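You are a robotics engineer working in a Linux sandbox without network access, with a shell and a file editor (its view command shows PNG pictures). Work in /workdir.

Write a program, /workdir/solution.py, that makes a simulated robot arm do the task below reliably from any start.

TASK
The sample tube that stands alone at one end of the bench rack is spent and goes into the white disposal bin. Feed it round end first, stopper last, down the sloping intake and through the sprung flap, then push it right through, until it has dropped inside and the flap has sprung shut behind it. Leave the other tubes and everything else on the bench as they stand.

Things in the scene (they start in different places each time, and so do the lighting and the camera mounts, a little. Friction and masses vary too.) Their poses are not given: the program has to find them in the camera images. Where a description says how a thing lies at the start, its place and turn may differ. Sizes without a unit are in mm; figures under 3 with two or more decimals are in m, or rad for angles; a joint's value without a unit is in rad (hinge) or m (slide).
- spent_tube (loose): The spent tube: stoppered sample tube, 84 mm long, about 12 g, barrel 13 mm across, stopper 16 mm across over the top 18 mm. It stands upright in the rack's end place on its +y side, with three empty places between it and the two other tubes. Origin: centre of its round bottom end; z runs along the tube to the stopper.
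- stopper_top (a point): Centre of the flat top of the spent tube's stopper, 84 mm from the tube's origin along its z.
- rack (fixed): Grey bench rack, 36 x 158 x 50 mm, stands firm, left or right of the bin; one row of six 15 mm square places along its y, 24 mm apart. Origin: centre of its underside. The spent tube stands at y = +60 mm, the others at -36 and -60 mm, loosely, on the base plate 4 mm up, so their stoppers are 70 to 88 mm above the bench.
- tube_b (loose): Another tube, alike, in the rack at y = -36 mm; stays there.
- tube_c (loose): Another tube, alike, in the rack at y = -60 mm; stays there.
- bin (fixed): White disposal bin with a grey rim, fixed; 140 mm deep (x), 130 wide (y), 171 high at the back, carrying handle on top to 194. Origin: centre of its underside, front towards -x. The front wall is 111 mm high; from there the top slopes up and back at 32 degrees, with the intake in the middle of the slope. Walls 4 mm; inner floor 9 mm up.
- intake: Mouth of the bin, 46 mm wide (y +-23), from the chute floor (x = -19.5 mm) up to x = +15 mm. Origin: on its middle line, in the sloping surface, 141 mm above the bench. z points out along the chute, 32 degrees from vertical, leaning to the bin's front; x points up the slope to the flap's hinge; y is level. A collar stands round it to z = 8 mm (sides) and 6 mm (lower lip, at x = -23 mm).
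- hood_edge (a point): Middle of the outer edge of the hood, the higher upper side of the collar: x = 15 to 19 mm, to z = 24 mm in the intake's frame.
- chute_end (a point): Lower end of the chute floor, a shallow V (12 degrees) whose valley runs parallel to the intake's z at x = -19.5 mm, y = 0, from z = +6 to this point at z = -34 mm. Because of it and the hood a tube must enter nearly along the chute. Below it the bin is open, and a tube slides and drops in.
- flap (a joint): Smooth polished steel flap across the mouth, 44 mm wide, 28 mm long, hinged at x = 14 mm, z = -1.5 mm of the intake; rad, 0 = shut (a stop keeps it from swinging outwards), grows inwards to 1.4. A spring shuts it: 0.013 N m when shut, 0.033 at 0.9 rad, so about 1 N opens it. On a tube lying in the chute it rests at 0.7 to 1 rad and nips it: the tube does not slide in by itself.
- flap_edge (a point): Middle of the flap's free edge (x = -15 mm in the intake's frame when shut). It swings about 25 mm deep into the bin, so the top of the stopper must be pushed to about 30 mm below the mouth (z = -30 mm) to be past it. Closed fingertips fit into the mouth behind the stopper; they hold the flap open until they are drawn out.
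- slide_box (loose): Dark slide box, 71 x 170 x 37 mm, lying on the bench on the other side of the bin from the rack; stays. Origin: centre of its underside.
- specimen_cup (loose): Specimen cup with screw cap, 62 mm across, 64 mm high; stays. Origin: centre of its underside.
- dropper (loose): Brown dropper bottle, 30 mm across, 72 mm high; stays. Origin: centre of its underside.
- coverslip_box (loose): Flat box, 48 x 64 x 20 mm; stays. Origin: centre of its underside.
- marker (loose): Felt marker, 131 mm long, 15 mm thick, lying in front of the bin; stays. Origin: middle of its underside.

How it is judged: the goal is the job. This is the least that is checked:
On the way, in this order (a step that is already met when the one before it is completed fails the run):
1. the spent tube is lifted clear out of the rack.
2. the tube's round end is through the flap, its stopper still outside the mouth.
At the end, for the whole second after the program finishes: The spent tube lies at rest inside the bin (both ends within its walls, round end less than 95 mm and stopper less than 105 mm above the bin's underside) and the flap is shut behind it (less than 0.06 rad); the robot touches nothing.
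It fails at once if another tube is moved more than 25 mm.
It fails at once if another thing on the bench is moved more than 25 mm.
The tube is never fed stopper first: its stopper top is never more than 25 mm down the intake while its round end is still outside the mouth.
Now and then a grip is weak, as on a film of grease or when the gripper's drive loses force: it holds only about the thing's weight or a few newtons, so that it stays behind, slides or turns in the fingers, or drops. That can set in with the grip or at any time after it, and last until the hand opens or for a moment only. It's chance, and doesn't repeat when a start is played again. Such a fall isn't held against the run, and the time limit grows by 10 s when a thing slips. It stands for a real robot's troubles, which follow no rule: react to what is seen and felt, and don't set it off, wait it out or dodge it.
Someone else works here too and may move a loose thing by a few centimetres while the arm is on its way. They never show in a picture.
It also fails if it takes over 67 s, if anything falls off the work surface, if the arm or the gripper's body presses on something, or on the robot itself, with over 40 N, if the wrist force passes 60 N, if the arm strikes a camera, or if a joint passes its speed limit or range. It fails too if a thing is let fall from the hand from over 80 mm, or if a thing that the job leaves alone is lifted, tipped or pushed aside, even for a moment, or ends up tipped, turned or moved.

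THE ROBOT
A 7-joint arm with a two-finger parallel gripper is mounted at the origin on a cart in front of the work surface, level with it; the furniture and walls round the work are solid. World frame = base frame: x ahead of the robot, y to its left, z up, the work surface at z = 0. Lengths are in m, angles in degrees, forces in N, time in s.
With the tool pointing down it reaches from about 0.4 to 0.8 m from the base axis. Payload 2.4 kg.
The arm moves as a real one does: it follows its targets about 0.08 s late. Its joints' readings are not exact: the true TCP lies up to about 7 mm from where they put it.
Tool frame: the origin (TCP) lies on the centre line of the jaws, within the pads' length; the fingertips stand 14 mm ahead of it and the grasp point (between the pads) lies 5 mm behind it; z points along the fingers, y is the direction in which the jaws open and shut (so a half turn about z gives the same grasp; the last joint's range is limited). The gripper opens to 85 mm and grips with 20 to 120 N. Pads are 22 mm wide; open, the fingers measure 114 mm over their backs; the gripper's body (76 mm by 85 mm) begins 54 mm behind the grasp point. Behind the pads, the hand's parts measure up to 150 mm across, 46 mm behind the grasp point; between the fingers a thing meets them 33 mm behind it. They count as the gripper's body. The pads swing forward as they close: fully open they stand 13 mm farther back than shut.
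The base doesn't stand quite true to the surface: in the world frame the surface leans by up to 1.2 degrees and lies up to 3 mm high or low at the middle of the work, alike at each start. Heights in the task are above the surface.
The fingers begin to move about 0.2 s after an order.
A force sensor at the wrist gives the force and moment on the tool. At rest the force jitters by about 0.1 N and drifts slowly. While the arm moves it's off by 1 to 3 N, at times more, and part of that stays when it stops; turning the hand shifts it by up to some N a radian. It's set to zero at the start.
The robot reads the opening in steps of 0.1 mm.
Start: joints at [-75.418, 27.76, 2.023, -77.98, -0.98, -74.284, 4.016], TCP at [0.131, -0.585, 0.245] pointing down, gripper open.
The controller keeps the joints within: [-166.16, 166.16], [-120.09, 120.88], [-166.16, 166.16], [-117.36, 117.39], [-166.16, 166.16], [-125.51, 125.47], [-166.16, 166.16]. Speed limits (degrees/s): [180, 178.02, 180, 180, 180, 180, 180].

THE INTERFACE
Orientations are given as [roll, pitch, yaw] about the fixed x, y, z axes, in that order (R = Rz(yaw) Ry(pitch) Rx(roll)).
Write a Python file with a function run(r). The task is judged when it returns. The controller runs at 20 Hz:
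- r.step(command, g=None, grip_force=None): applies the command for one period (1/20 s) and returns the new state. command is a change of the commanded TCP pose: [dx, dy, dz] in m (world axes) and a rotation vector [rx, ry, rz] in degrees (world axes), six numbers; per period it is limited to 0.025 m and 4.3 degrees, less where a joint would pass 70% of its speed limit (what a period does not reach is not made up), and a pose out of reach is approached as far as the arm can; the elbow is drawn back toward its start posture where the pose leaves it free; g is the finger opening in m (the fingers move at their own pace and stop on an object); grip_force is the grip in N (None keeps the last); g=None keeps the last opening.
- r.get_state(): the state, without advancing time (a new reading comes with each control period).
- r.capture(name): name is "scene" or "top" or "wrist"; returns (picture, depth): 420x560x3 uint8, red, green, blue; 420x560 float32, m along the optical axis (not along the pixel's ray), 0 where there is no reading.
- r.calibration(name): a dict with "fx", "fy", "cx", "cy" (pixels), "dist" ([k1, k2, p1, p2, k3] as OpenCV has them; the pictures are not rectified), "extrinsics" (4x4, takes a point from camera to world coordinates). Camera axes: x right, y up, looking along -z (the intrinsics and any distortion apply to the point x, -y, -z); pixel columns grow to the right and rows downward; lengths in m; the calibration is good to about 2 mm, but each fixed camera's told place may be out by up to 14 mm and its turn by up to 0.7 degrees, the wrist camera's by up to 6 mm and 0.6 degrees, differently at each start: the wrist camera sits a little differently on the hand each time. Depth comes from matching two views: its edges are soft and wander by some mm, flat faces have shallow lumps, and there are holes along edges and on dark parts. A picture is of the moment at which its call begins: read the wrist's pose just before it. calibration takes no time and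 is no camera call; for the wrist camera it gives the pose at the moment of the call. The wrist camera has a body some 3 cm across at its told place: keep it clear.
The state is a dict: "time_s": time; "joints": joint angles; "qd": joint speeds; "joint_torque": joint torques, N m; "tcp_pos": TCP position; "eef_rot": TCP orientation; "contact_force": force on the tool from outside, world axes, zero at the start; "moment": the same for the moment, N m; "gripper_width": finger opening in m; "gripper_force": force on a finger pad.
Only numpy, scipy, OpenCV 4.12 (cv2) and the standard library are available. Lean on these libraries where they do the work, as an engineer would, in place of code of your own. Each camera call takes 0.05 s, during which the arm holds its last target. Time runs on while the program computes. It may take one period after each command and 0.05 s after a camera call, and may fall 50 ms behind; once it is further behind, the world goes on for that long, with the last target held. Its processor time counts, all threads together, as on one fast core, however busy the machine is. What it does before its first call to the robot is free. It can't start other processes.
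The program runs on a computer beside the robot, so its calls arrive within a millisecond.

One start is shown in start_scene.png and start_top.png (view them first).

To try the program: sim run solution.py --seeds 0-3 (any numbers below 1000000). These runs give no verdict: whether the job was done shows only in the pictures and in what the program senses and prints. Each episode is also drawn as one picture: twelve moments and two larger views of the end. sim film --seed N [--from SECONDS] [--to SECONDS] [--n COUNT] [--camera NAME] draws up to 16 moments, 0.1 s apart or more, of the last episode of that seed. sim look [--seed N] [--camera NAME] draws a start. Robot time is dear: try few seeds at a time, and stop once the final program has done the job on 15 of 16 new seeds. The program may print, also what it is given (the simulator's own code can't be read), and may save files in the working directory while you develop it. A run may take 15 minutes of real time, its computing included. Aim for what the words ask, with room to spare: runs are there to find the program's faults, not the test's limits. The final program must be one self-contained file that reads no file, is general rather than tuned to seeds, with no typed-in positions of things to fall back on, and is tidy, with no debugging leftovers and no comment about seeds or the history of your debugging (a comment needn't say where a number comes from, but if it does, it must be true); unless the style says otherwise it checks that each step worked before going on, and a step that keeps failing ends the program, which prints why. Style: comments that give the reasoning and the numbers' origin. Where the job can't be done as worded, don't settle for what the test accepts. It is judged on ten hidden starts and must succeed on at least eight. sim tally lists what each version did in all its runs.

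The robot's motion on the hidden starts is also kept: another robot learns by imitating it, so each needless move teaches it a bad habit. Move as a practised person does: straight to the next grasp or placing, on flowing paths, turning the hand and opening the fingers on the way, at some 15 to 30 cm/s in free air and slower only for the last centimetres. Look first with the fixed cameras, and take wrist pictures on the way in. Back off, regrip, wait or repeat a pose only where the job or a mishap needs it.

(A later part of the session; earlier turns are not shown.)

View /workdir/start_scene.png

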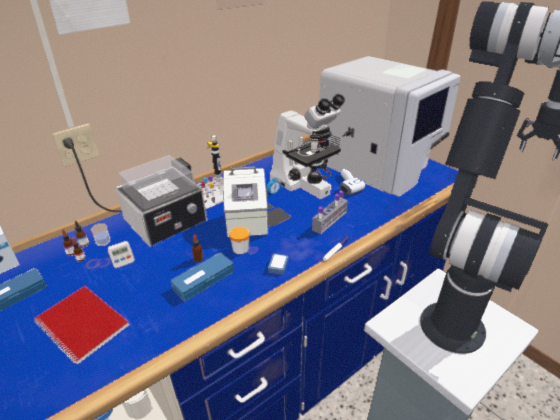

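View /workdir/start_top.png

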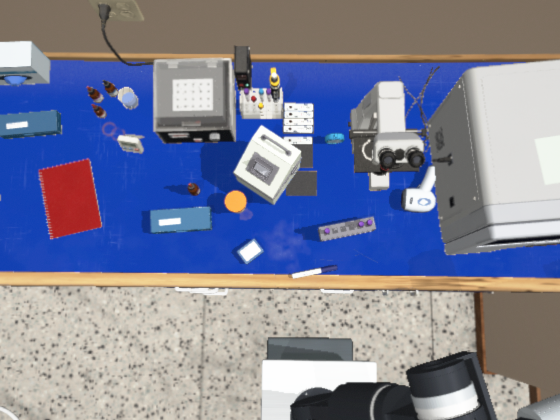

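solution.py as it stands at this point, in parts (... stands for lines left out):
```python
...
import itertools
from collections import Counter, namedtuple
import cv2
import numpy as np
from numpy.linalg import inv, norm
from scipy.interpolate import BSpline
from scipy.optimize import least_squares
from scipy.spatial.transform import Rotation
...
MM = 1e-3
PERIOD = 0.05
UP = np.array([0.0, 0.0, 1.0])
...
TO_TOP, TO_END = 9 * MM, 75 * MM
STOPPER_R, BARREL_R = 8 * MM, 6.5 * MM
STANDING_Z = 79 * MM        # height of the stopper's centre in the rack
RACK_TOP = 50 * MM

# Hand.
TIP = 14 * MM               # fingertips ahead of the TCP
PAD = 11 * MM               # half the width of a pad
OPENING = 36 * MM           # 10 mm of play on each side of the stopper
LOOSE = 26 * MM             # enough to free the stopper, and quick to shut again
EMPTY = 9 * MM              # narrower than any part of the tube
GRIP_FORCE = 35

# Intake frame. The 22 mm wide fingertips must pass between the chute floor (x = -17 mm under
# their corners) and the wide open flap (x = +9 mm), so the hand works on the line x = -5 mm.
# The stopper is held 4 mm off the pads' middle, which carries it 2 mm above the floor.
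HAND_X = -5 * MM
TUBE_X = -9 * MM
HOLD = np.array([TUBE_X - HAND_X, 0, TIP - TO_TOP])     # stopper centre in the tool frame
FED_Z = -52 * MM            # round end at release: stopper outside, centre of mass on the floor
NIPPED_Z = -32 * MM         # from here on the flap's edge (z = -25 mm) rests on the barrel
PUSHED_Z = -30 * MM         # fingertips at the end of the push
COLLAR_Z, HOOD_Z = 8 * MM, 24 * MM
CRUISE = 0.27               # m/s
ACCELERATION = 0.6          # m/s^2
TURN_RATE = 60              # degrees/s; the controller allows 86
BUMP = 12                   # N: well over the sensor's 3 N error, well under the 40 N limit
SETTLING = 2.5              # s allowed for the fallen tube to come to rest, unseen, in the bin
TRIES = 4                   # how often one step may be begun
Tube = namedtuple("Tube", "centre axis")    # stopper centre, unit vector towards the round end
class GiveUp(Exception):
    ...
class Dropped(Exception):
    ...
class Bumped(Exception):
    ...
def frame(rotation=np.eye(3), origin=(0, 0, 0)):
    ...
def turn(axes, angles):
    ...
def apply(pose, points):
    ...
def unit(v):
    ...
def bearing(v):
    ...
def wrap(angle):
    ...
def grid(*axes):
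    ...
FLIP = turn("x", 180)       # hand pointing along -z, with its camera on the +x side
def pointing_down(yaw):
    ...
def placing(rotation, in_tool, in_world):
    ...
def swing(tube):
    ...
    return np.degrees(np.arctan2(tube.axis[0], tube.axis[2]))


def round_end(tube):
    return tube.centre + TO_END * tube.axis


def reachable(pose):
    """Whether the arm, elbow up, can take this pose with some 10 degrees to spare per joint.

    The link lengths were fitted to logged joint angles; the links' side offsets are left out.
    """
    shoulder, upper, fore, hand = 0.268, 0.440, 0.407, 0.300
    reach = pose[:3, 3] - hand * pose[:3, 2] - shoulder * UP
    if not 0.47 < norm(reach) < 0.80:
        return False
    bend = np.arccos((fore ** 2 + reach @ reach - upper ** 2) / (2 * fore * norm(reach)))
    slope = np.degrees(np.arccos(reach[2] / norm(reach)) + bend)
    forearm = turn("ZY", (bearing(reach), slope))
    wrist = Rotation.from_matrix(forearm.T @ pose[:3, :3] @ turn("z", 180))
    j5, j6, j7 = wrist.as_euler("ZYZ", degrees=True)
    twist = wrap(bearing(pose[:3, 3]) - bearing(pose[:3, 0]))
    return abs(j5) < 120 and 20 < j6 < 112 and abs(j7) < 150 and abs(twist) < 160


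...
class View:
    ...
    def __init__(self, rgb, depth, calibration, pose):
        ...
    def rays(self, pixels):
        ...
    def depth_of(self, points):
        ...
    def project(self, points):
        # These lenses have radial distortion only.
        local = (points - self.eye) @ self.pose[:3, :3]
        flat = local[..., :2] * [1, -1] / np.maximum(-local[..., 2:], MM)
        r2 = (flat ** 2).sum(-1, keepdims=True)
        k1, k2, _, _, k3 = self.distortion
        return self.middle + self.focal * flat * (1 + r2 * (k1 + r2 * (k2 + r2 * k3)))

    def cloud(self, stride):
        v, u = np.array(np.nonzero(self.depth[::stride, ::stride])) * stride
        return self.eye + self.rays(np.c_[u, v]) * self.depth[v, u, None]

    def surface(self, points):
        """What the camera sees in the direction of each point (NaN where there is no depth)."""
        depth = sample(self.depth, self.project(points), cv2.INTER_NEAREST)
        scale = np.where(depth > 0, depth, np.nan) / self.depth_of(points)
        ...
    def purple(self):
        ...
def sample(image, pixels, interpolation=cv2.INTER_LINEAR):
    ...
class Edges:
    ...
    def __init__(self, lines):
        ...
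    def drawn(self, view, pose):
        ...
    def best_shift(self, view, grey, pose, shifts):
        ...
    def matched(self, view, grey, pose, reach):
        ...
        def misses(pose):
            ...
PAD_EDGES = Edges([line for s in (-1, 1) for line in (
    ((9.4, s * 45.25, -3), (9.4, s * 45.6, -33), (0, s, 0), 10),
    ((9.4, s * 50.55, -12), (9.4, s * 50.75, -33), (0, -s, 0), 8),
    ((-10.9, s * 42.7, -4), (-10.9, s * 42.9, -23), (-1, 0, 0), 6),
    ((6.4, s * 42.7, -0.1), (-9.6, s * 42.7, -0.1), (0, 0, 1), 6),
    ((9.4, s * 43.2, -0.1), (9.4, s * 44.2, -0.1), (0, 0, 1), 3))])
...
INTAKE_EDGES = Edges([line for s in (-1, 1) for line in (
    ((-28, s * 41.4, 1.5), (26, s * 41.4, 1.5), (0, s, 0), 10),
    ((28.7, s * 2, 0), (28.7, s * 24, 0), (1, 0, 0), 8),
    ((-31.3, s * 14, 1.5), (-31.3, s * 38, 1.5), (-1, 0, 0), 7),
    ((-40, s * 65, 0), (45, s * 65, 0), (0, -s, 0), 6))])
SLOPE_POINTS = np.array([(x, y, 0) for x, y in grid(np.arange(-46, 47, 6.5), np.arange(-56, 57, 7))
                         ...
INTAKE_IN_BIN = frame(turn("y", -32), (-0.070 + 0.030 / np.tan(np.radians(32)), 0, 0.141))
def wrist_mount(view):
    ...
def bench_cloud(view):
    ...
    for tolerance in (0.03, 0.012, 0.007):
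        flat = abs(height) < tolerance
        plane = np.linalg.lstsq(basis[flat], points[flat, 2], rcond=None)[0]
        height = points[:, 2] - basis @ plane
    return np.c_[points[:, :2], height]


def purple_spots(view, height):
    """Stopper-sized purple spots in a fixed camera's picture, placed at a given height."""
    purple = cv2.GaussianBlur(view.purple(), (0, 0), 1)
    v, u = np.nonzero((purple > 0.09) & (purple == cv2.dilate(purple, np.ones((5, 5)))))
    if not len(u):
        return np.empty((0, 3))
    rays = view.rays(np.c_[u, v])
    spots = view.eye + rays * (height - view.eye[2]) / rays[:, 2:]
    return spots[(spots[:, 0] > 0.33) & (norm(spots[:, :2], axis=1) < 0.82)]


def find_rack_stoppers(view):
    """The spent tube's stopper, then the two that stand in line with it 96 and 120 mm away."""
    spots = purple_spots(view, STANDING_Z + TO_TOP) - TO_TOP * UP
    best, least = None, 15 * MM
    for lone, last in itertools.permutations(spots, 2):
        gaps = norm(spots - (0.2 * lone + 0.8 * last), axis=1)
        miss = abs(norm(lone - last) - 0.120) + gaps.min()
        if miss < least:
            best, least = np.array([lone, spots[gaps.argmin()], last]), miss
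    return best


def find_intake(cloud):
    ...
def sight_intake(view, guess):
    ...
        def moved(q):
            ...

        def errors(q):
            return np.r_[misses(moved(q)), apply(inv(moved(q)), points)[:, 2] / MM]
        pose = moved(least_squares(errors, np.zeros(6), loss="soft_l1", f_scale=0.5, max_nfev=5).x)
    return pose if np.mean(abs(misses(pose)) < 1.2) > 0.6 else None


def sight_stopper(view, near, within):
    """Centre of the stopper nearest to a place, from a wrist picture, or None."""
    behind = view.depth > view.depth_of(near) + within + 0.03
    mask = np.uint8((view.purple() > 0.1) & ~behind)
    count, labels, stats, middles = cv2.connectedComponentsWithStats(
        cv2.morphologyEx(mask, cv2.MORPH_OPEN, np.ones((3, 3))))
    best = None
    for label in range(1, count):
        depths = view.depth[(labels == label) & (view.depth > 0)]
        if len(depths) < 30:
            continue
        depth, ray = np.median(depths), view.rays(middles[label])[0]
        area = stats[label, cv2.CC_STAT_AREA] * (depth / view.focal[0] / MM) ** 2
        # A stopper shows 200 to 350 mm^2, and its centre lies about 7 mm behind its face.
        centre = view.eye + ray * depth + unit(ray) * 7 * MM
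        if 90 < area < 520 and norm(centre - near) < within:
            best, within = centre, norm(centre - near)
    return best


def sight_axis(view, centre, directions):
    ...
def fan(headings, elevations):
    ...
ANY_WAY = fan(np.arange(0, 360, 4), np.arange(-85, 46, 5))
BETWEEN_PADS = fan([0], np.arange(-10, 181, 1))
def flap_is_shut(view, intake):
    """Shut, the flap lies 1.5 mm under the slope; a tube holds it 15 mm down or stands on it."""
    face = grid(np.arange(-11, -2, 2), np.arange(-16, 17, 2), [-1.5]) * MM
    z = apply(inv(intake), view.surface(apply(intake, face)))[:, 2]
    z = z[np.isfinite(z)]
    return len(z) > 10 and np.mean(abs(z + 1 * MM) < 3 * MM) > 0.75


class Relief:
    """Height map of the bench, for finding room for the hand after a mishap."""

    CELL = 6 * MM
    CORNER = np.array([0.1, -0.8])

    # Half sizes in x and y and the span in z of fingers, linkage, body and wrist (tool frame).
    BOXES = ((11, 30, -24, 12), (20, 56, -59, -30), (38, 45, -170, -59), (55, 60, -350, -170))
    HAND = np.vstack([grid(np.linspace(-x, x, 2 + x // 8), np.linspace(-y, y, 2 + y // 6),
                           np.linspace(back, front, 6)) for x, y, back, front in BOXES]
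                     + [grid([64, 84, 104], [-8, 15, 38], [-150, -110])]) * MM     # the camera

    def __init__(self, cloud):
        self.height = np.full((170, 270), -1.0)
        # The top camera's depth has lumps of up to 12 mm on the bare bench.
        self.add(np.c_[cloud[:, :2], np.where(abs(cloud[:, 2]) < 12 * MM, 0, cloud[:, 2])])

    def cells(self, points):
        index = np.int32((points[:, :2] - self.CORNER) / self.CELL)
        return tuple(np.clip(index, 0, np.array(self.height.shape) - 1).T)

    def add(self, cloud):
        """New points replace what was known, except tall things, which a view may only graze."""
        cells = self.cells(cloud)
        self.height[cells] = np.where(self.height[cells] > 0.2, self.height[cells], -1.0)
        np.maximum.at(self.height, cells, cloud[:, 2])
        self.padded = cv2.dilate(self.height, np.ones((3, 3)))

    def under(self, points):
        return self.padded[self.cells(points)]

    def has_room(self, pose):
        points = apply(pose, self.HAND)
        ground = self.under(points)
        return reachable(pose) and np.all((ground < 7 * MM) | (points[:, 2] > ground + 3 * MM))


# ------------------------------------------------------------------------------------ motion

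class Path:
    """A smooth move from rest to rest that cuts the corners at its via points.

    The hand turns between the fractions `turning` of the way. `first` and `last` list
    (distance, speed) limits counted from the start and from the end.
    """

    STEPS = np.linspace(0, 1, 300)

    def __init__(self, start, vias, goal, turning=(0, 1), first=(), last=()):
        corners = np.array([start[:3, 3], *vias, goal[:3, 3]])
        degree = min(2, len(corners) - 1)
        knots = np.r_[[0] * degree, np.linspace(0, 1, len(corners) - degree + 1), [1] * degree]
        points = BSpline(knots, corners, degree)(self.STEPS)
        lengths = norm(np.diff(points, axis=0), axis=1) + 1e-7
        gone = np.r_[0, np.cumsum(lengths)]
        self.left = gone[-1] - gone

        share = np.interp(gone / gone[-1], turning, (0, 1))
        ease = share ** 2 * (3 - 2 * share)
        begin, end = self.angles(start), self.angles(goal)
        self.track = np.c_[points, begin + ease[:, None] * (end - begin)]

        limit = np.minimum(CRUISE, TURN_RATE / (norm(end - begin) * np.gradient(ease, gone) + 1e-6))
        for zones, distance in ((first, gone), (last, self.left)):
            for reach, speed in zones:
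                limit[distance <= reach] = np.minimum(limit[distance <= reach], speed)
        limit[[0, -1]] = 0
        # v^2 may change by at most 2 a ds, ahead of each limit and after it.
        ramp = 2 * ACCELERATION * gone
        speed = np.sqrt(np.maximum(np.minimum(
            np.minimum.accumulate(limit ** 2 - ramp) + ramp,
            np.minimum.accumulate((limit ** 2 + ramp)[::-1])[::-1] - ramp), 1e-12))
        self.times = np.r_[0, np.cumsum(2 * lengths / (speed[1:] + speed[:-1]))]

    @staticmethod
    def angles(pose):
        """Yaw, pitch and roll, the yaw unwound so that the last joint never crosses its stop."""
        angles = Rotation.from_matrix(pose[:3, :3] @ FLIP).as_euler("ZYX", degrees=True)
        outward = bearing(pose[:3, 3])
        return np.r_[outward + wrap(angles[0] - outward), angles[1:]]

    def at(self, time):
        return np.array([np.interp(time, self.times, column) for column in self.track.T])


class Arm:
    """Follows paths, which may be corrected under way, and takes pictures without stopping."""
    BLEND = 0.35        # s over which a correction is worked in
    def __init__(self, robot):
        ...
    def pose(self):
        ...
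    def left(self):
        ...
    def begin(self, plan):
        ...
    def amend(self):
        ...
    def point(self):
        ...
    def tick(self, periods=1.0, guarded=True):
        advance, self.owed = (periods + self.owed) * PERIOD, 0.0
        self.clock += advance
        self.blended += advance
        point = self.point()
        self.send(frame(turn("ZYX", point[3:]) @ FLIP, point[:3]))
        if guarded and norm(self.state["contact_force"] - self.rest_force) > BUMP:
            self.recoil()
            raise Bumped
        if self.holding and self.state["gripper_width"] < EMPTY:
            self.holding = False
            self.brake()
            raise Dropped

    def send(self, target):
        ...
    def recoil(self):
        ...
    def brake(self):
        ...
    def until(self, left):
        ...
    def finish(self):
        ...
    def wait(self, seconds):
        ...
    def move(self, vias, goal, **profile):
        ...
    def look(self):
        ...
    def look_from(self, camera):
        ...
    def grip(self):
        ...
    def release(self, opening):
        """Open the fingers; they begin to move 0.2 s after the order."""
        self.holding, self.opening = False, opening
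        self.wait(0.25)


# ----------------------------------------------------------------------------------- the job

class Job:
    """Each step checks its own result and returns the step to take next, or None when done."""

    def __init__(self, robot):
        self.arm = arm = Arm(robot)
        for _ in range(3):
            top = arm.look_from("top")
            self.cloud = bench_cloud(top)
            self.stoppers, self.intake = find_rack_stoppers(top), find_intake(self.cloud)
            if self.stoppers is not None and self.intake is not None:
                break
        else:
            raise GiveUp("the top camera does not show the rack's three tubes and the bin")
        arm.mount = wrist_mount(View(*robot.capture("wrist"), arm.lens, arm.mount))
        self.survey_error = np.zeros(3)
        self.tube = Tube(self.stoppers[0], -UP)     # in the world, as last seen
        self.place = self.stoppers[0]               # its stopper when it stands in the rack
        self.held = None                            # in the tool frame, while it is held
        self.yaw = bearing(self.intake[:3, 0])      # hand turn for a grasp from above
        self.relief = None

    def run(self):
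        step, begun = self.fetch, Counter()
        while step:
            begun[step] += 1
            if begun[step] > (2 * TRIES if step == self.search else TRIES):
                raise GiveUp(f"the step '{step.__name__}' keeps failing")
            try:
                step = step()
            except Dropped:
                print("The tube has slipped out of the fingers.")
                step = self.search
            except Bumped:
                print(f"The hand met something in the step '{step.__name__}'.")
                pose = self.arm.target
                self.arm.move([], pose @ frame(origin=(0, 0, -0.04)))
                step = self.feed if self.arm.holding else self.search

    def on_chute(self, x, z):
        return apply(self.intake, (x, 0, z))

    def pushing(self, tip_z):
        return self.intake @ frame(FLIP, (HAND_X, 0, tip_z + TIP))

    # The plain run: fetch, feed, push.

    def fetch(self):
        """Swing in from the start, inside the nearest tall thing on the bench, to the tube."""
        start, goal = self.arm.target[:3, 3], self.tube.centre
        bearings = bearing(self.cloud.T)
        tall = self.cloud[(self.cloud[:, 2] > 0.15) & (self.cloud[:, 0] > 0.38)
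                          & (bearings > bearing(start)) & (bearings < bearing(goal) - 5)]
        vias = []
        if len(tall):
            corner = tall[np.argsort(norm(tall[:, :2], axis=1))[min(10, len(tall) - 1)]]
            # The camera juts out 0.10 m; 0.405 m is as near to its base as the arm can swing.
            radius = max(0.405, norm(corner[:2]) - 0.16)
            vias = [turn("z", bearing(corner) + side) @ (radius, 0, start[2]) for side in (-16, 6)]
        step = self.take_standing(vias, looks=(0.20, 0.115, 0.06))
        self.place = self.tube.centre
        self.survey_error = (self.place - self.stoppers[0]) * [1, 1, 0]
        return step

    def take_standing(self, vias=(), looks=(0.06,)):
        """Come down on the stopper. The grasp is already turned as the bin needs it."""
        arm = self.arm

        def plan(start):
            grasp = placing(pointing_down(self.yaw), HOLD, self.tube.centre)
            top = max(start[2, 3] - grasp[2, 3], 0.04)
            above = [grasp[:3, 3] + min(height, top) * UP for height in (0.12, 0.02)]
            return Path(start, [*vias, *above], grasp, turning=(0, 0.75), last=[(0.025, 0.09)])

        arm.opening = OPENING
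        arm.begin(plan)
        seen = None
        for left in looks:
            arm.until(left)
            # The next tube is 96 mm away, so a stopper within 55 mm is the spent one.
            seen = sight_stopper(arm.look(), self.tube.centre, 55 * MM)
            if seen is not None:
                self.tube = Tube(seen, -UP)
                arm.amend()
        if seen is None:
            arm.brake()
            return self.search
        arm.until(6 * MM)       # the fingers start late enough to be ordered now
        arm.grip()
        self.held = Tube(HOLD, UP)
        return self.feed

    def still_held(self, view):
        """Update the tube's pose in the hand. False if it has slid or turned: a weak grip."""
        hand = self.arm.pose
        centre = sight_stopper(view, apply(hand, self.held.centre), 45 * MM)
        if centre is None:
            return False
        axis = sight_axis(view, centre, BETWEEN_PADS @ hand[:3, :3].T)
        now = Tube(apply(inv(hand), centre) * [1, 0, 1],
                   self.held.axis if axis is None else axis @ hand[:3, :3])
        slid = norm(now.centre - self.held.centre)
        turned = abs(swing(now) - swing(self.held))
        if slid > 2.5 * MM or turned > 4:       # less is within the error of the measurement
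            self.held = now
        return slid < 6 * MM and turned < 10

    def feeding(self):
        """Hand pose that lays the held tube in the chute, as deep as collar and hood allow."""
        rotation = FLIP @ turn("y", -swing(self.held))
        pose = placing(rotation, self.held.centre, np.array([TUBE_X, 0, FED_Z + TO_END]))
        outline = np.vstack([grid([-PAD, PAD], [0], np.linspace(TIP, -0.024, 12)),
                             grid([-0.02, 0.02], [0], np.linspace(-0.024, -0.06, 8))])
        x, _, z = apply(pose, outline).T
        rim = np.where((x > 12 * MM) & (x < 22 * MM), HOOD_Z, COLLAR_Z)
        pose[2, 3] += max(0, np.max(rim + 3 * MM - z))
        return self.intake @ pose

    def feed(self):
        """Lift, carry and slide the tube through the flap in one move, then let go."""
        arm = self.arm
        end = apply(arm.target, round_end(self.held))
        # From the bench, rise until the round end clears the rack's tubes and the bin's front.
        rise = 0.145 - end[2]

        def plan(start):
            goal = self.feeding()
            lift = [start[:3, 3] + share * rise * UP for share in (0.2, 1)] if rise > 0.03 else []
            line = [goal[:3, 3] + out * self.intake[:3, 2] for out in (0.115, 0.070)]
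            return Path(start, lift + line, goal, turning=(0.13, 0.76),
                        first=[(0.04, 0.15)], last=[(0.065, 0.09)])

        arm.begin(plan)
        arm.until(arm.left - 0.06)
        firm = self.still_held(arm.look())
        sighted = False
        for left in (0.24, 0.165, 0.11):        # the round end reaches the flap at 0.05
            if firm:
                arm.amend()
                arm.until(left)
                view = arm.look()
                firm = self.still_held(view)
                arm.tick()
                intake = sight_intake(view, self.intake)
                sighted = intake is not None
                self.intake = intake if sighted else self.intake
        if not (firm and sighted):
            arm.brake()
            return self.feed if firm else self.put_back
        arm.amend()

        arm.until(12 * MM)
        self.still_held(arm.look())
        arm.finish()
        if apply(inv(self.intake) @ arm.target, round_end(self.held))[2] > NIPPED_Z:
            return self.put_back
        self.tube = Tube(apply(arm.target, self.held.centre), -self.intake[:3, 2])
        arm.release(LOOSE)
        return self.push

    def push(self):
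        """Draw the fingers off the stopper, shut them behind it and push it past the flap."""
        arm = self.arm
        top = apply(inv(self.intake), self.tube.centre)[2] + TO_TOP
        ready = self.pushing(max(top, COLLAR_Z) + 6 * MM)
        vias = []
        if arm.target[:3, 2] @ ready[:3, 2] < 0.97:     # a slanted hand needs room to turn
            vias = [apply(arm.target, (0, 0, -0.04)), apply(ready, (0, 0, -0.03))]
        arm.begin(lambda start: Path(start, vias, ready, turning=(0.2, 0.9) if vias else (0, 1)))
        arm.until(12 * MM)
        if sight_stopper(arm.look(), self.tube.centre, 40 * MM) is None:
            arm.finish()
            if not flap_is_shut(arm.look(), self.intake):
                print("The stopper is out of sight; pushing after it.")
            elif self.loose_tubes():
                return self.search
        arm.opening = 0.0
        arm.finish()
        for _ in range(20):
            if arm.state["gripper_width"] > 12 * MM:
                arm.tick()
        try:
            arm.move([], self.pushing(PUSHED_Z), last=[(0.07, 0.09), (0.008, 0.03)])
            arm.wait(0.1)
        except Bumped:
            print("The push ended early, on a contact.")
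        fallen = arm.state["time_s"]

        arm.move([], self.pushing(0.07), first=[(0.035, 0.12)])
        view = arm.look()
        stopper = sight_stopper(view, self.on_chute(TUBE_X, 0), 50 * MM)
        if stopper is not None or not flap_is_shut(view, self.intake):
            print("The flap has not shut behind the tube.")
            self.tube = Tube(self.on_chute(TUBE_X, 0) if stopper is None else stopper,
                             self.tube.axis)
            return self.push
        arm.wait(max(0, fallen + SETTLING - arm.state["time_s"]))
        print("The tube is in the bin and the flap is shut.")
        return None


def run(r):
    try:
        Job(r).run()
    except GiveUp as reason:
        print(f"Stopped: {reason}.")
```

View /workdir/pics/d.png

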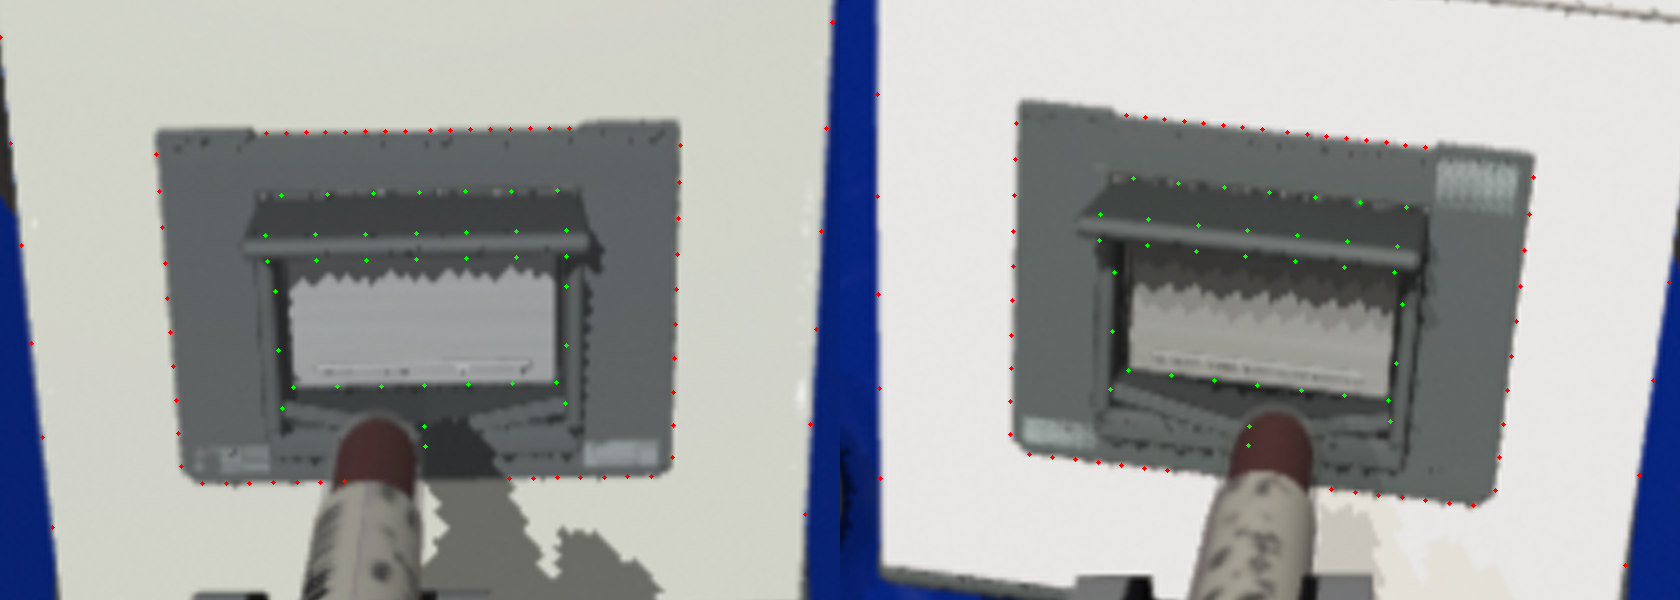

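```bash
cd /workdir; cat > dev/edit1.py <<'E'
s=open('solution.py').read()
def rep(a,b):
    global s
    assert s.count(a)==1,(s.count(a),a);s=s.replace(a,b)
def between(a,b,new):
    global s
    i=s.index(a);j=s.index(b,i);s=s[:i]+new+s[j:]
between('def purple_spots(','    best, least = None, 15 * MM','''def purple_spots(view, height):
    """Purple spots in a fixed camera's picture, taken to be at a given height, within reach."""
    purple = cv2.GaussianBlur(view.purple(), (0, 0), 1)
    v, u = np.nonzero((purple > 0.09) & (purple == cv2.dilate(purple, np.ones((5, 5)))))
    if not len(u):
        return np.empty((0, 3))
    rays = view.rays(np.c_[u, v])
    spots = view.eye + rays * (height - view.eye[2]) / rays[:, 2:]
    return spots[(spots[:, 0] > 0.33) & (norm(spots[:, :2], axis=1) < REACH)]


def find_rack_stoppers(view):
    """The spent tube's stopper, then the two that stand in line with it 96 and 120 mm away."""
    spots = purple_spots(view, STANDING_Z + TO_TOP) - TO_TOP * UP
''')
rep('GRIP_FORCE = 35\n','GRIP_FORCE = 35\nREACH = 0.8\n')
rep('''def sight_stopper(view, near, within):
    """Centre of the stopper nearest to a place, from a wrist picture, or None."""''','''def sight_stopper(view, near, within, others=()):
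    """Centre of the stopper nearest to a place, but for `others`, in a wrist picture, or None."""''')
rep('''        if 90 < area < 520 and norm(centre - near) < within:
''','''        known = norm(centre[:2]) > REACH or any(norm(centre - other) < 15 * MM for other in others)
        if 90 < area < 520 and norm(centre - near) < within and not known:
''')
between('class Relief:','# ------------------------------------------------------------------------------------ motion','''class Relief:
    """Height map of the bench, for finding room for the hand and a carried tube."""

    CELL = 6 * MM
    CORNER = np.array([0.1, -0.8])
    SHAPE = (170, 270)

    # Half sizes in x and y and the span in z of fingers, linkage, body and wrist (tool frame).
    BOXES = ((11, 29, -24, 12), (20, 56, -59, -30), (38, 45, -170, -59), (55, 60, -350, -170))
    HAND = np.vstack([grid(np.linspace(-x, x, 2 + x // 8), np.linspace(-y, y, 2 + y // 6),
                           np.linspace(back, front, 6)) for x, y, back, front in BOXES]
                     + [grid([64, 84, 104], [-8, 15, 38], [-150, -110])]) * MM     # the camera

    def __init__(self, cloud):
        self.height = np.full(self.SHAPE, -1.0)
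        # The top camera's depth has lumps of up to 12 mm on the bare bench.
        self.add(np.c_[cloud[:, :2], np.where(abs(cloud[:, 2]) < 12 * MM, 0, cloud[:, 2])])

    def cells(self, points):
        index = np.int32((points[:, :2] - self.CORNER) / self.CELL)
        return tuple(np.clip(index, 0, np.array(self.SHAPE) - 1).T)

    def add(self, cloud):
        """New points replace what was known, except tall things, which a view may only graze."""
        cells = self.cells(cloud)
        self.height[cells] = np.where(self.height[cells] > 0.1, self.height[cells], -1.0)
        np.maximum.at(self.height, cells, cloud[:, 2])
        self.padded = cv2.dilate(self.height, np.ones((3, 3)))

    def add_wrist_view(self, view):
        # The fingers reach to 0.17 m from the camera, and depth is smeared round their outline.
        hand = cv2.dilate(np.uint8((view.depth > 0) & (view.depth < 0.185)), np.ones((19, 19)))
        self.add(view.cloud(3, hand == 0))

    def remove(self, tube, ground):
        """Take the spent tube off the map, down to what it rests on."""
        line = np.linspace(tube.centre - TO_TOP * tube.axis, round_end(tube), 30)
        mask = np.zeros(self.SHAPE, np.uint8)
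        mask[self.cells(line)] = 1
        near = cv2.dilate(mask, cv2.getStructuringElement(cv2.MORPH_ELLIPSE, (5, 5))) > 0
        near &= self.height < line[:, 2].max() + 12 * MM
        self.height[near] = np.minimum(self.height[near], ground)
        self.padded = cv2.dilate(self.height, np.ones((3, 3)))

    def under(self, points):
        return self.padded[self.cells(points)]

    def clears(self, points, margin):
        ground = self.under(points)
        return np.all((ground < 6 * MM) | (points[:, 2] > ground + margin))

    def has_room(self, pose):
        return self.clears(apply(pose, self.HAND), 2 * MM) and reachable(pose)

    def lets_pass(self, path, carried):
        """Whether a path is free between its rise from the start and its last 13 cm."""
        away = norm(path.track[:, :2] - path.track[0, :2], axis=1) > 0.03
        points = np.vstack([self.HAND, carried])
        return all(self.clears(apply(Path.pose(row), points), 15 * MM)
                   for row in path.track[away & (path.left > 0.13)][::10])


''')
rep('''    def cloud(self, stride):
        v, u = np.array(np.nonzero(self.depth[::stride, ::stride])) * stride
''','''    def cloud(self, stride, mask=True):
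        v, u = np.array(np.nonzero((self.depth * mask)[::stride, ::stride])) * stride
''')
rep('''    The hand turns between the fractions `turning` of the way. `first` and `last` list
    (distance, speed) limits counted from the start and from the end.''','''    The hand turns on the way, except over the distances `steady` after the start and before
    the end. `first` and `last` list (distance, speed) limits, counted likewise.''')
rep('turning=(0, 1), first','steady=(0, 0), first')
rep('''        share = np.interp(gone / gone[-1], turning, (0, 1))
''','''        after, before = np.array(steady) / max(gone[-1], 1.6 * sum(steady))
        share = np.interp(gone / gone[-1], (after, 1 - before), (0, 1))
''')
rep('''    def at(self, time):''','''    @staticmethod
    def pose(point):
        return frame(turn("ZYX", point[3:]) @ FLIP, point[:3])

    def at(self, time):''')
rep('''        point = self.point()
        self.send(frame(turn("ZYX", point[3:]) @ FLIP, point[:3]))
''','''        self.send(Path.pose(self.point()))
''')
between('class Job:','def run(r):','''class Job:
    """Each step checks its own result and returns the step to take next, or None when done."""

    def __init__(self, robot):
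        self.arm = arm = Arm(robot)
        for _ in range(3):
            top = arm.look_from("top")
            self.cloud = bench_cloud(top)
            stoppers, self.intake = find_rack_stoppers(top), find_intake(self.cloud)
            if stoppers is not None and self.intake is not None:
                break
        else:
            raise GiveUp("the top camera does not show the rack's three tubes and the bin")
        arm.mount = wrist_mount(View(*robot.capture("wrist"), arm.lens, arm.mount))
        self.first_views = {"top": top, "scene": arm.look_from("scene")}
        self.relief = Relief(self.cloud)
        self.tube = Tube(stoppers[0], -UP)          # in the world, as last seen
        self.place = stoppers[0]                    # its stopper when it stands in the rack
        self.others = stoppers[1:]
        self.gripped = self.held = None             # in the tool frame: as taken, as last seen
        self.yaw = bearing(self.intake[:3, 0])      # a grasp turned thus need only be tilted

    def run(self):
        step, begun = self.fetch, Counter()
        while step:
            begun[step] += 1
            if begun[step] > (2 * TRIES if step == self.search else TRIES):
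                raise GiveUp(f"the step '{step.__name__}' keeps failing")
            try:
                step = step()
            except Dropped:
                print("The tube is not between the fingers any more.")
                step = self.search
            except Bumped:
                print(f"The hand met something in the step '{step.__name__}'.")
                step = self.back_off

    def in_intake(self, point):
        return apply(inv(self.intake), point)

    def pushing(self, tip_z):
        return self.intake @ frame(FLIP, (HAND_X, 0, tip_z + TIP))

    def lift(self, lead_in, goal, rises):
        """Via points straight up, for the least of `rises` that lets the move pass over all."""
        start = self.arm.target
        carried = np.empty((0, 3))
        if self.arm.holding:
            carried = np.linspace(self.held.centre, round_end(self.held), 6)
        for rise in rises:
            rise = min(rise, 0.32 - start[2, 3])
            vias = [start[:3, 3] + share * rise * UP for share in (0.15, 1) if rise > 0.02]
            if self.relief.lets_pass(Path(start, vias + lead_in, goal, (rise / 2, 0.09)), carried):
                break
        return vias

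    # The plain run: fetch, feed, push.

    def fetch(self):
        """Swing in from the start, inside the nearest tall thing on the bench, to the tube."""
        start, bearings = self.arm.target[:3, 3], bearing(self.cloud.T)
        tall = self.cloud[(self.cloud[:, 2] > 0.15) & (self.cloud[:, 0] > 0.38)
                          & (bearings > bearing(start)) & (bearings < bearing(self.place) - 5)]
        vias = []
        if len(tall) > 10:
            corner = tall[np.argsort(norm(tall[:, :2], axis=1))[10]]    # past any stray points
            # The camera juts out 0.10 m; 0.405 m is as near to its base as the arm can swing.
            radius = max(0.405, norm(corner[:2]) - 0.16)
            vias = [turn("z", bearing(corner) + side) @ (radius, 0, start[2]) for side in (-16, 6)]
        if not self.descend(vias, looks=(0.20, 0.115, 0.06)):
            return self.search
        # The wrist camera has now shown by how much the top camera is out.
        error = (self.tube.centre - self.place) * [1, 1, 0]
        self.place, self.others = self.tube.centre, self.others + error
        self.relief = Relief(self.cloud + error)
        self.relief.remove(self.tube, RACK_TOP)
        return self.take(Tube(HOLD, UP))

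    def descend(self, vias, looks):
        """Come down round the standing tube's stopper, correcting by sight. False if unseen."""
        arm = self.arm

        def plan(start):
            grasp = placing(pointing_down(self.yaw), HOLD, self.tube.centre)
            above = [grasp[:3, 3] + height * UP for height in (0.12, 0.02) if vias]
            return Path(start, [*vias, *above], grasp, (0, 0.12), last=[(0.025, 0.09)])

        arm.opening = OPENING
        arm.begin(plan)
        for left in looks:
            arm.until(left)
            seen = sight_stopper(arm.look(), self.tube.centre, 55 * MM, self.others)
            if seen is not None:
                self.tube = Tube(seen, -UP)
                arm.amend()
        if seen is None:
            arm.brake()
            return False
        arm.until(6 * MM)       # the fingers start late enough to be ordered from here
        return True

    def take(self, in_tool):
        self.arm.grip()
        self.gripped = self.held = in_tool
        return self.feed

    def still_held(self, view):
        """Update the tube's pose in the hand. False if it has slid or turned: a weak grip."""
        hand = view.pose @ inv(self.arm.mount)
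        centre = sight_stopper(view, apply(hand, self.held.centre), 45 * MM)
        if centre is None:
            return False
        axis = sight_axis(view, centre, BETWEEN_PADS @ hand[:3, :3].T)
        now = Tube(apply(inv(hand), centre) * [1, 0, 1],
                   self.held.axis if axis is None else axis @ hand[:3, :3])
        # Changes under 2 mm and 4 degrees are within the error of the measurement.
        if norm(now.centre - self.held.centre) > 2 * MM or abs(swing(now) - swing(self.held)) > 4:
            self.held = now
        return (norm(now.centre - self.gripped.centre) < 7 * MM
                and abs(swing(now) - swing(self.gripped)) < 12)

    def feeding(self):
        """Hand pose that lays the held tube in the chute, as deep as collar and hood allow."""
        rotation = FLIP @ turn("y", -swing(self.held))
        pose = placing(rotation, self.held.centre, np.array([TUBE_X, 0, FED_Z + TO_END]))
        outline = np.vstack([grid([-PAD, PAD], [0], np.linspace(TIP, -0.024, 12)),
                             grid([-0.02, 0.02], [0], np.linspace(-0.024, -0.06, 8))])
        x, _, z = apply(pose, outline).T
        rim = np.where((x > 12 * MM) & (x < 22 * MM), HOOD_Z, COLLAR_Z)
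        pose[2, 3] += max(0, np.max(rim + 3 * MM - z))
        return self.intake @ pose

    def feed(self):
        """Lift, carry and slide the tube through the flap in one move, then let go."""
        arm = self.arm

        def lead_in(goal):      # straight along the chute from 40 mm before the flap
            return [goal[:3, 3] + out * self.intake[:3, 2] for out in (0.115, 0.070)]

        def plan(start):
            goal = self.feeding()
            return Path(start, lift + lead_in(goal), goal, steady,
                        first=[(0.04, 0.15)], last=[(0.065, 0.09)])

        low = arm.target[2, 3] < 0.14
        lift = self.lift(lead_in(self.feeding()), self.feeding(), (0.14, 0.2, 0.3)) if low else []
        steady = (norm(lift[-1] - arm.target[:3, 3]) / 2 if lift else 0, 0.09)
        arm.begin(plan)
        arm.until(arm.left - 0.06)
        firm, sighted = self.still_held(arm.look()), False
        for left in (0.24, 0.165, 0.11):        # the round end reaches the flap at 0.05
            if firm:
                arm.until(left)
                view = arm.look()
                firm = self.still_held(view)
                arm.tick()
                intake = sight_intake(view, self.intake)
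                sighted = intake is not None
                self.intake = intake if sighted else self.intake
                arm.amend()
        if not (firm and sighted):
            arm.brake()
            return self.feed if firm else self.put_back

        arm.until(12 * MM)
        self.still_held(arm.look())
        arm.finish()
        if self.in_intake(apply(arm.target, round_end(self.held)))[2] > NIPPED_Z:
            return self.put_back
        self.tube = Tube(apply(arm.target, self.held.centre), -self.intake[:3, 2])
        arm.release(LOOSE)
        return self.push

    def push(self):
        """Draw the fingers off the stopper, shut them behind it and push it past the flap."""
        arm = self.arm

        def plan(start):
            top = self.in_intake(self.tube.centre)[2] + TO_TOP
            ready = self.pushing(max(top, COLLAR_Z) + 6 * MM)
            if start[:3, 2] @ ready[:3, 2] > 0.97 and abs(self.in_intake(start[:3, 3])[1]) < 5 * MM:
                return Path(start, [], ready)
            # A hand that is slanted or off the line needs room to come round.
            return Path(start, [apply(start, (0, 0, -0.04)), apply(ready, (0, 0, -0.04))], ready,
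                        (0.02, 0.015))

        arm.begin(plan)
        arm.until(12 * MM)
        seen = sight_stopper(arm.look(), self.tube.centre, 40 * MM)
        if seen is not None and norm(seen - self.tube.centre) > 5 * MM:
            self.tube = Tube(seen, self.tube.axis)
            arm.amend()
            arm.until(6 * MM)
        arm.opening = 0.0
        arm.finish()
        for _ in range(20):
            if arm.state["gripper_width"] > 15 * MM:
                arm.tick()
        try:
            arm.move([], self.pushing(PUSHED_Z), last=[(0.1, 0.09), (0.008, 0.03)])
            arm.wait(0.1)
        except Bumped:
            print("The push ended early, on a contact.")
        fallen = arm.state["time_s"]

        arm.move([], self.pushing(0.07), first=[(0.035, 0.12)])
        view, mouth = arm.look(), apply(self.intake, (TUBE_X, 0, 0))
        seen = sight_stopper(view, mouth, 50 * MM)
        if seen is not None or not flap_is_shut(view, self.intake):
            print("The flap has not shut behind the tube.")
            self.tube = Tube(mouth if seen is None else seen, self.tube.axis)
            return self.push
        arm.wait(max(0, fallen + SETTLING - arm.state["time_s"]))
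        print("The tube has gone in and the flap is shut.")
        return None

    # After a mishap.

    def back_off(self):
        self.arm.move([], self.arm.target @ frame(origin=(0, 0, -0.06)))
        return self.feed if self.arm.holding else self.search

    def with_room(self, poses, what):
        for pose in poses:
            if self.relief.has_room(pose):
                return pose
        raise GiveUp(f"there is no room for the hand to {what}")

    def yaws(self):
        return self.yaw + np.array([0, 40, -40, 80, -80, 120, -120])

    def put_back(self):
        """A weak grip will not open the flap: stand the tube in the rack and take it afresh."""
        print("The tube has shifted in the fingers; standing it in the rack to take it afresh.")
        arm = self.arm

        def upright(yaw, tube, height):
            return placing(pointing_down(yaw) @ turn("y", -swing(tube)), round_end(tube),
                           np.r_[self.place[:2], height])

        # A loosely held tube hangs plumb, so it swings back as the hand does.
        plumb = Tube(self.held.centre, self.gripped.axis)
        depth = max(10 * MM, RACK_TOP + 8 * MM - (round_end(self.held)[2] - TIP))
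        self.yaw = bearing(self.with_room(
            (upright(yaw, plumb, depth + 5 * MM) for yaw in self.yaws()), "reach the rack")[:3, 0])
        hover = upright(self.yaw, plumb, RACK_TOP + 20 * MM)
        end = self.in_intake(apply(arm.target, round_end(self.held)))
        vias = []
        if norm(end[:2]) < 0.05 and end[2] < 0.06:
            vias = [arm.target[:3, 3] + (out - end[2]) * self.intake[:3, 2] for out in (0.02, 0.08)]
        if norm(hover[:2, 3] - arm.target[:2, 3]) > 0.05:
            vias.append(np.r_[hover[:2, 3], max(hover[2, 3] + 0.08, arm.target[2, 3])])
        arm.move(vias, hover, steady=(0.05 if len(vias) > 1 else 0, 0.02))
        for _ in range(3):
            before = self.held = Tube(self.held.centre, plumb.axis)
            self.still_held(arm.look())
            if self.held is before:
                break
            plumb = self.held
            arm.move([], upright(self.yaw, self.held, RACK_TOP + 10 * MM))
        entry = apply(arm.target, round_end(self.held))[2] - RACK_TOP + 6 * MM
        arm.move([], upright(self.yaw, self.held, depth), first=[(entry, 0.035)])
        arm.release(OPENING)
        self.tube = Tube(self.place, -UP)
        return self.search

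    def search(self):
        """Find the tube, wherever it has ended up, and choose how to go on."""
        arm = self.arm
        arm.release(OPENING)
        arm.wait(0.2)
        below = np.r_[arm.target[:2, 3], STOPPER_R]
        centre = sight_stopper(arm.look(), below, 0.35, self.others)
        if centre is None or not (self.in_rack(centre) or self.in_chute(centre)):
            for place in self.likely_places(below) if centre is None else [centre]:
                view, centre = self.inspect(place)
                if centre is not None:
                    break
            else:
                raise GiveUp("no camera shows the tube")
        if centre is None:
            return self.search
        if self.in_chute(centre):
            self.tube = Tube(centre, -self.intake[:3, 2])
            return self.push
        if self.in_rack(centre):
            self.tube, self.place = Tube(centre, -UP), centre
            return self.regrasp
        axis = sight_axis(view, centre, ANY_WAY)
        if axis is None:
            return self.search
        self.tube = Tube(centre, axis)
        self.relief.add_wrist_view(view)
        self.relief.remove(self.tube, min(centre[2], round_end(self.tube)[2]) - STOPPER_R)
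        return self.pick_up

    def in_rack(self, centre):
        row = unit(self.others[1] - self.place)
        along = np.clip((centre - self.place) @ row, -0.1, 0.1)
        return norm(centre - self.place - along * row) < 10 * MM

    def in_chute(self, centre):
        x, y, z = self.in_intake(centre)
        return abs(x - TUBE_X) < 10 * MM and abs(y) < 17 * MM and -0.04 < z < 0.06

    def likely_places(self, below):
        """Purple spots that are new to the fixed cameras, then places that they may not see."""
        spots = []
        for camera, first in self.first_views.items():
            old = purple_spots(first, STOPPER_R)
            spots += sorted((spot for spot in purple_spots(self.arm.look_from(camera), STOPPER_R)
                             if not len(old) or norm(old - spot, axis=1).min() > 12 * MM),
                            key=lambda spot: norm(spot - below))[:2]
        round_bin = [apply(self.intake, (-0.08, side, 0)) * [1, 1, 0] for side in (-0.13, 0.13)]
        return [*spots, below, self.place, *round_bin]

    def inspect(self, place):
        """Bring the wrist camera over a place; returns its view and the stopper, once at rest."""
        arm = self.arm
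        poses = (placing(pointing_down(yaw), np.array([ahead, 0, 0]), np.r_[place[:2], height])
                 for height in (0.17, 0.25) for yaw in self.yaws() for ahead in (0.02, 0.08, -0.04))
        goal = next(filter(self.relief.has_room, poses), None)
        if goal is None:
            return None, None
        over = [np.r_[goal[:2, 3], 0.26]] if max(goal[2, 3], arm.target[2, 3]) > 0.21 else []
        arm.move(self.lift(over, goal, (0, 0.1, 0.2)) + over, goal)
        last = None
        for _ in range(15):
            view = arm.look()
            centre = sight_stopper(view, place, 0.25, self.others)
            if centre is None or (last is not None and norm(centre - last) < 1.5 * MM):
                break
            last = centre
            arm.wait(0.2)
        return view, centre

    def regrasp(self):
        """Take the tube from the rack again."""
        self.relief.remove(self.tube, RACK_TOP)
        grasp = self.with_room((placing(pointing_down(yaw), HOLD, self.tube.centre)
                                for yaw in self.yaws()), "take the tube")
        self.yaw, vias = bearing(grasp[:3, 0]), []
        if norm(grasp[:2, 3] - self.arm.target[:2, 3]) > 10 * MM:
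            vias = [np.r_[self.arm.target[:2, 3], max(self.arm.target[2, 3], 0.16)]]
        return self.take(Tube(HOLD, UP)) if self.descend(vias, looks=[0.06]) else self.search

    def slanted_grasps(self, tube):
        """In-hand poses that suit a fallen tube and can be fed without a regrip.

        The hand leans back over the stopper and takes it in the pads' lower corner, which stays
        2 mm above the bench. At 40 to 60 degrees to the tube it clears both bench and bin.
        """
        plumb = np.degrees(np.arccos(-tube.axis[2]))
        return [Tube(np.array([-6.5, 0, 9.7]) * MM, turn("y", min(angle, plumb)) @ UP)
                for angle in (50, 60, 40)]

    def pick_up(self):
        """Take a fallen tube; if no slanted grasp has room, first lay it where one has."""
        arm = self.arm
        slanted = self.slanted_grasps(self.tube)
        across = [Tube(np.array([-side * offset, 0, TIP - 6 * MM]), np.array([side, 0, 0]))
                  for offset in (0.025, 0.0, 0.045, 0.062) for side in (1, -1)]
        across.sort(key=lambda grasp: grasping(self.tube, grasp)[:3, 0] @ arm.target[:3, 0] < 0)
        grasp = next((g for g in slanted + across if self.relief.has_room(grasping(self.tube, g))),
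                     None)
        if grasp is None:
            raise GiveUp("the tube has fallen where the fingers have no room")

        def lead_in(goal):
            return [apply(goal, (0, 0, -back)) for back in (0.11, 0.02)]

        def plan(start):
            goal = grasping(self.tube, grasp)
            return Path(start, lift + lead_in(goal), goal, (0, 0.08),
                        last=[(0.03, 0.09), (0.008, 0.03)])

        goal = grasping(self.tube, grasp)
        lift = self.lift(lead_in(goal), goal, (0, 0.08, 0.16))
        arm.opening = 29 * MM
        arm.begin(plan)
        arm.until(0.06)
        view = arm.look()
        centre = sight_stopper(view, self.tube.centre, 12 * MM, self.others)
        if centre is None:
            arm.brake()
            return self.search
        axis = sight_axis(view, centre, ANY_WAY[ANY_WAY @ self.tube.axis > 0.95])
        self.tube = Tube(centre, self.tube.axis if axis is None else axis)
        arm.amend()
        arm.finish()
        self.take(grasp)
        return self.feed if grasp.axis[2] > 0 else self.lay_down

    def lay_down(self):
        """Lay the tube, held across the fingers, on free bench and turned for a slanted grasp."""
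        arm = self.arm
        bed = grid(np.linspace(-0.025, 0.09, 12), np.linspace(-0.03, 0.03, 7), [0])
        ways = grid(*[np.arange(-0.18, 0.181, 0.03)] * 2, np.arange(-150, 151, 30))
        # Nearest first; a turn of 90 degrees takes about as long as a shift of 15 cm.
        for dx, dy, spin in ways[np.argsort(norm(ways * [1, 1, 0.15 / 90], axis=1))]:
            heading = turn("z", bearing(self.tube.axis) + spin)
            tube = Tube(np.r_[self.tube.centre[:2] + (dx, dy), STOPPER_R], heading[:, 0])
            if (abs(self.relief.under(apply(frame(heading, tube.centre), bed))).max() < 6 * MM
                    and self.relief.has_room(grasping(tube, self.held))
                    and all(self.relief.has_room(grasping(tube, grasp))
                            for grasp in self.slanted_grasps(tube)[:2])):
                break
        else:
            raise GiveUp("there is no free bench on which to turn the tube round")
        goal = grasping(tube, self.held)
        goal[2, 3] += 3 * MM        # the bench may lie that much high
        line = np.linspace(self.tube.centre, tube.centre, 20)
        highest = self.relief.under((line[:, None] + fan(np.arange(0, 360, 20), [0]) * 0.08)
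                                    .reshape(-1, 3)).max()
        height = np.clip(highest, 0.03, 0.2) + TIP + 0.05
        arm.move([np.r_[pose[:2, 3], z] for pose, z in ((arm.target, height - 0.03),
                                                        (arm.target, height), (goal, height),
                                                        (goal, height - 0.03))],
                 goal, steady=(height - 0.05,) * 2, last=[(0.012, 0.03)])
        arm.release(29 * MM)
        arm.move([], frame(goal[:3, :3], goal[:3, 3] + 0.05 * UP))
        self.tube = tube
        return self.search


''')
rep('''def reachable(pose):''','''def grasping(tube, in_tool):
    """The hand pose, jaws level, in which a tube that is not upright lies as given in the tool."""
    level = unit(np.cross(tube.axis, UP)) * np.sign(in_tool.axis[0])
    along = np.c_[np.cross(level, tube.axis), level, tube.axis]
    return placing(along @ turn("y", -swing(in_tool)), in_tool.centre, tube.centre)


def reachable(pose):''')
open('solution.py','w').write(s)
E
python3 dev/edit1.py
cat > dev/rec.py <<'E'
import sys,os,pickle,time,traceback
sys.path.insert(0,'/workdir')
import numpy as np, solution as S
class Proxy:
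    def __init__(s,r,hook=None): s.r=r;s.log=[];s.shots=[];s.hook=hook;s.job=None
    def step(s,c,g=None,f=None):
        if s.hook: g,f=s.hook(s,g,f)
        st=s.r.step(c,g,f);s.log.append((st,np.array(c),g,s.job.arm.target.copy() if s.job else None,s.job.intake.copy() if s.job else None));return st
    def get_state(s): return s.r.get_state()
    def calibration(s,n): return s.r.calibration(n)
    def capture(s,n):
        st=s.r.get_state();o=s.r.capture(n);s.shots.append((n,st,o,s.r.calibration(n)));return o
def traced(name):
    f=getattr(S.Job,name)
    def g(self,*a,**k):
        print('%.2f %s'%(self.arm.state['time_s'],name),np.round(self.tube.centre*1e3),np.round(self.tube.axis,2));return f(self,*a,**k)
    g.__name__=name;g.orig=f;setattr(S.Job,name,g)
if not hasattr(S.Job.feed,'orig'):
    for n in 'fetch feed push back_off put_back search regrasp pick_up lay_down inspect'.split(): traced(n)
    _sh=S.Job.still_held
    def sh(self,v):
        o=_sh(self,v)
        if self.held is not self.gripped or not o: print('  %.2f held'%self.arm.state['time_s'],o,np.round(self.held.centre*1e3,1),round(S.swing(self.held),1))
        return o
    S.Job.still_held=sh
    _si=S.sight_intake
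    def si(v,g):
        o=_si(v,g);print('  intake',None if o is None else (np.round((S.inv(g)@o)[:3,3]*1e3,1),round(S.bearing(o[:3,0]),1)));return o
    S.sight_intake=si
def go(r,hook=None):
    p=Proxy(r,hook)
    try:
        p.job=S.Job(p);p.job.run()
    except S.GiveUp as e: print('GIVEUP',e)
    except Exception: traceback.print_exc()
    name='/workdir/data/run_%d_%d.pkl'%(p.job.place[0]*1e3,p.job.intake[1,3]*1e3);print(name)
    pickle.dump(dict(log=p.log,shots=p.shots,mount=p.job.arm.mount,intake=p.job.intake),open(name,'wb'))
def run(r): go(r)
E
cat > dev/t2.py <<'E'
import sys;sys.path.insert(0,'/workdir')
from solution import *
t=Tube(np.array([.5,0,.008]),np.array([0,1.,0]))
for a in ([.766,0,.643],[1,0,0],[-1,0,0]): print(grasping(t,Tube(np.zeros(3),np.array(a))).round(2))
E
python3 dev/t2.py; sim run dev/rec.py --seeds 0
```

```text
[[ 0.    1.    0.    0.5 ]
 [ 0.77  0.    0.64  0.  ]
 [ 0.64  0.   -0.77  0.01]
 [ 0.    0.    0.    1.  ]]
[[ 0.    1.    0.    0.5 ]
 [ 1.    0.    0.    0.  ]
 [ 0.    0.   -1.    0.01]
 [ 0.    0.    0.    1.  ]]
[[ 0.   -1.    0.    0.5 ]
 [-1.    0.    0.    0.  ]
 [-0.    0.   -1.    0.01]
 [ 0.    0.    0.    1.  ]]
seed 0: ran (13.9 s)
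  peaks (forces smoothed over 0.04 s; joint_speed as a share of its limit): {'wrist_N': 15.67, 'joint_speed': 0.55}
  printed:
    0.00 fetch [ 468. -143.   79.] [-0. -0. -1.]
    3.50 feed [ 466. -138.   81.] [-0. -0. -1.]
      intake (array([-6.8, -2.6,  7.8]), np.float64(-36.8))
      intake (array([-0.8, -0.1, -2. ]), np.float64(-36.1))
      intake (array([ 0.1, -0.2, -0.6]), np.float64(-36.1))
    6.50 push [610.  76. 156.] [ 0.42 -0.31 -0.85]
    The push ended early, on a contact.
    The flap has not shut behind the tube.
    8.40 push [615.  72. 141.] [ 0.42 -0.31 -0.85]
    The tube has gone in and the flap is shut.
    /workdir/data/run_466_64.pkl
seed 0 drawn, picture: /workdir/pics/film_13_0.png
1 run
```

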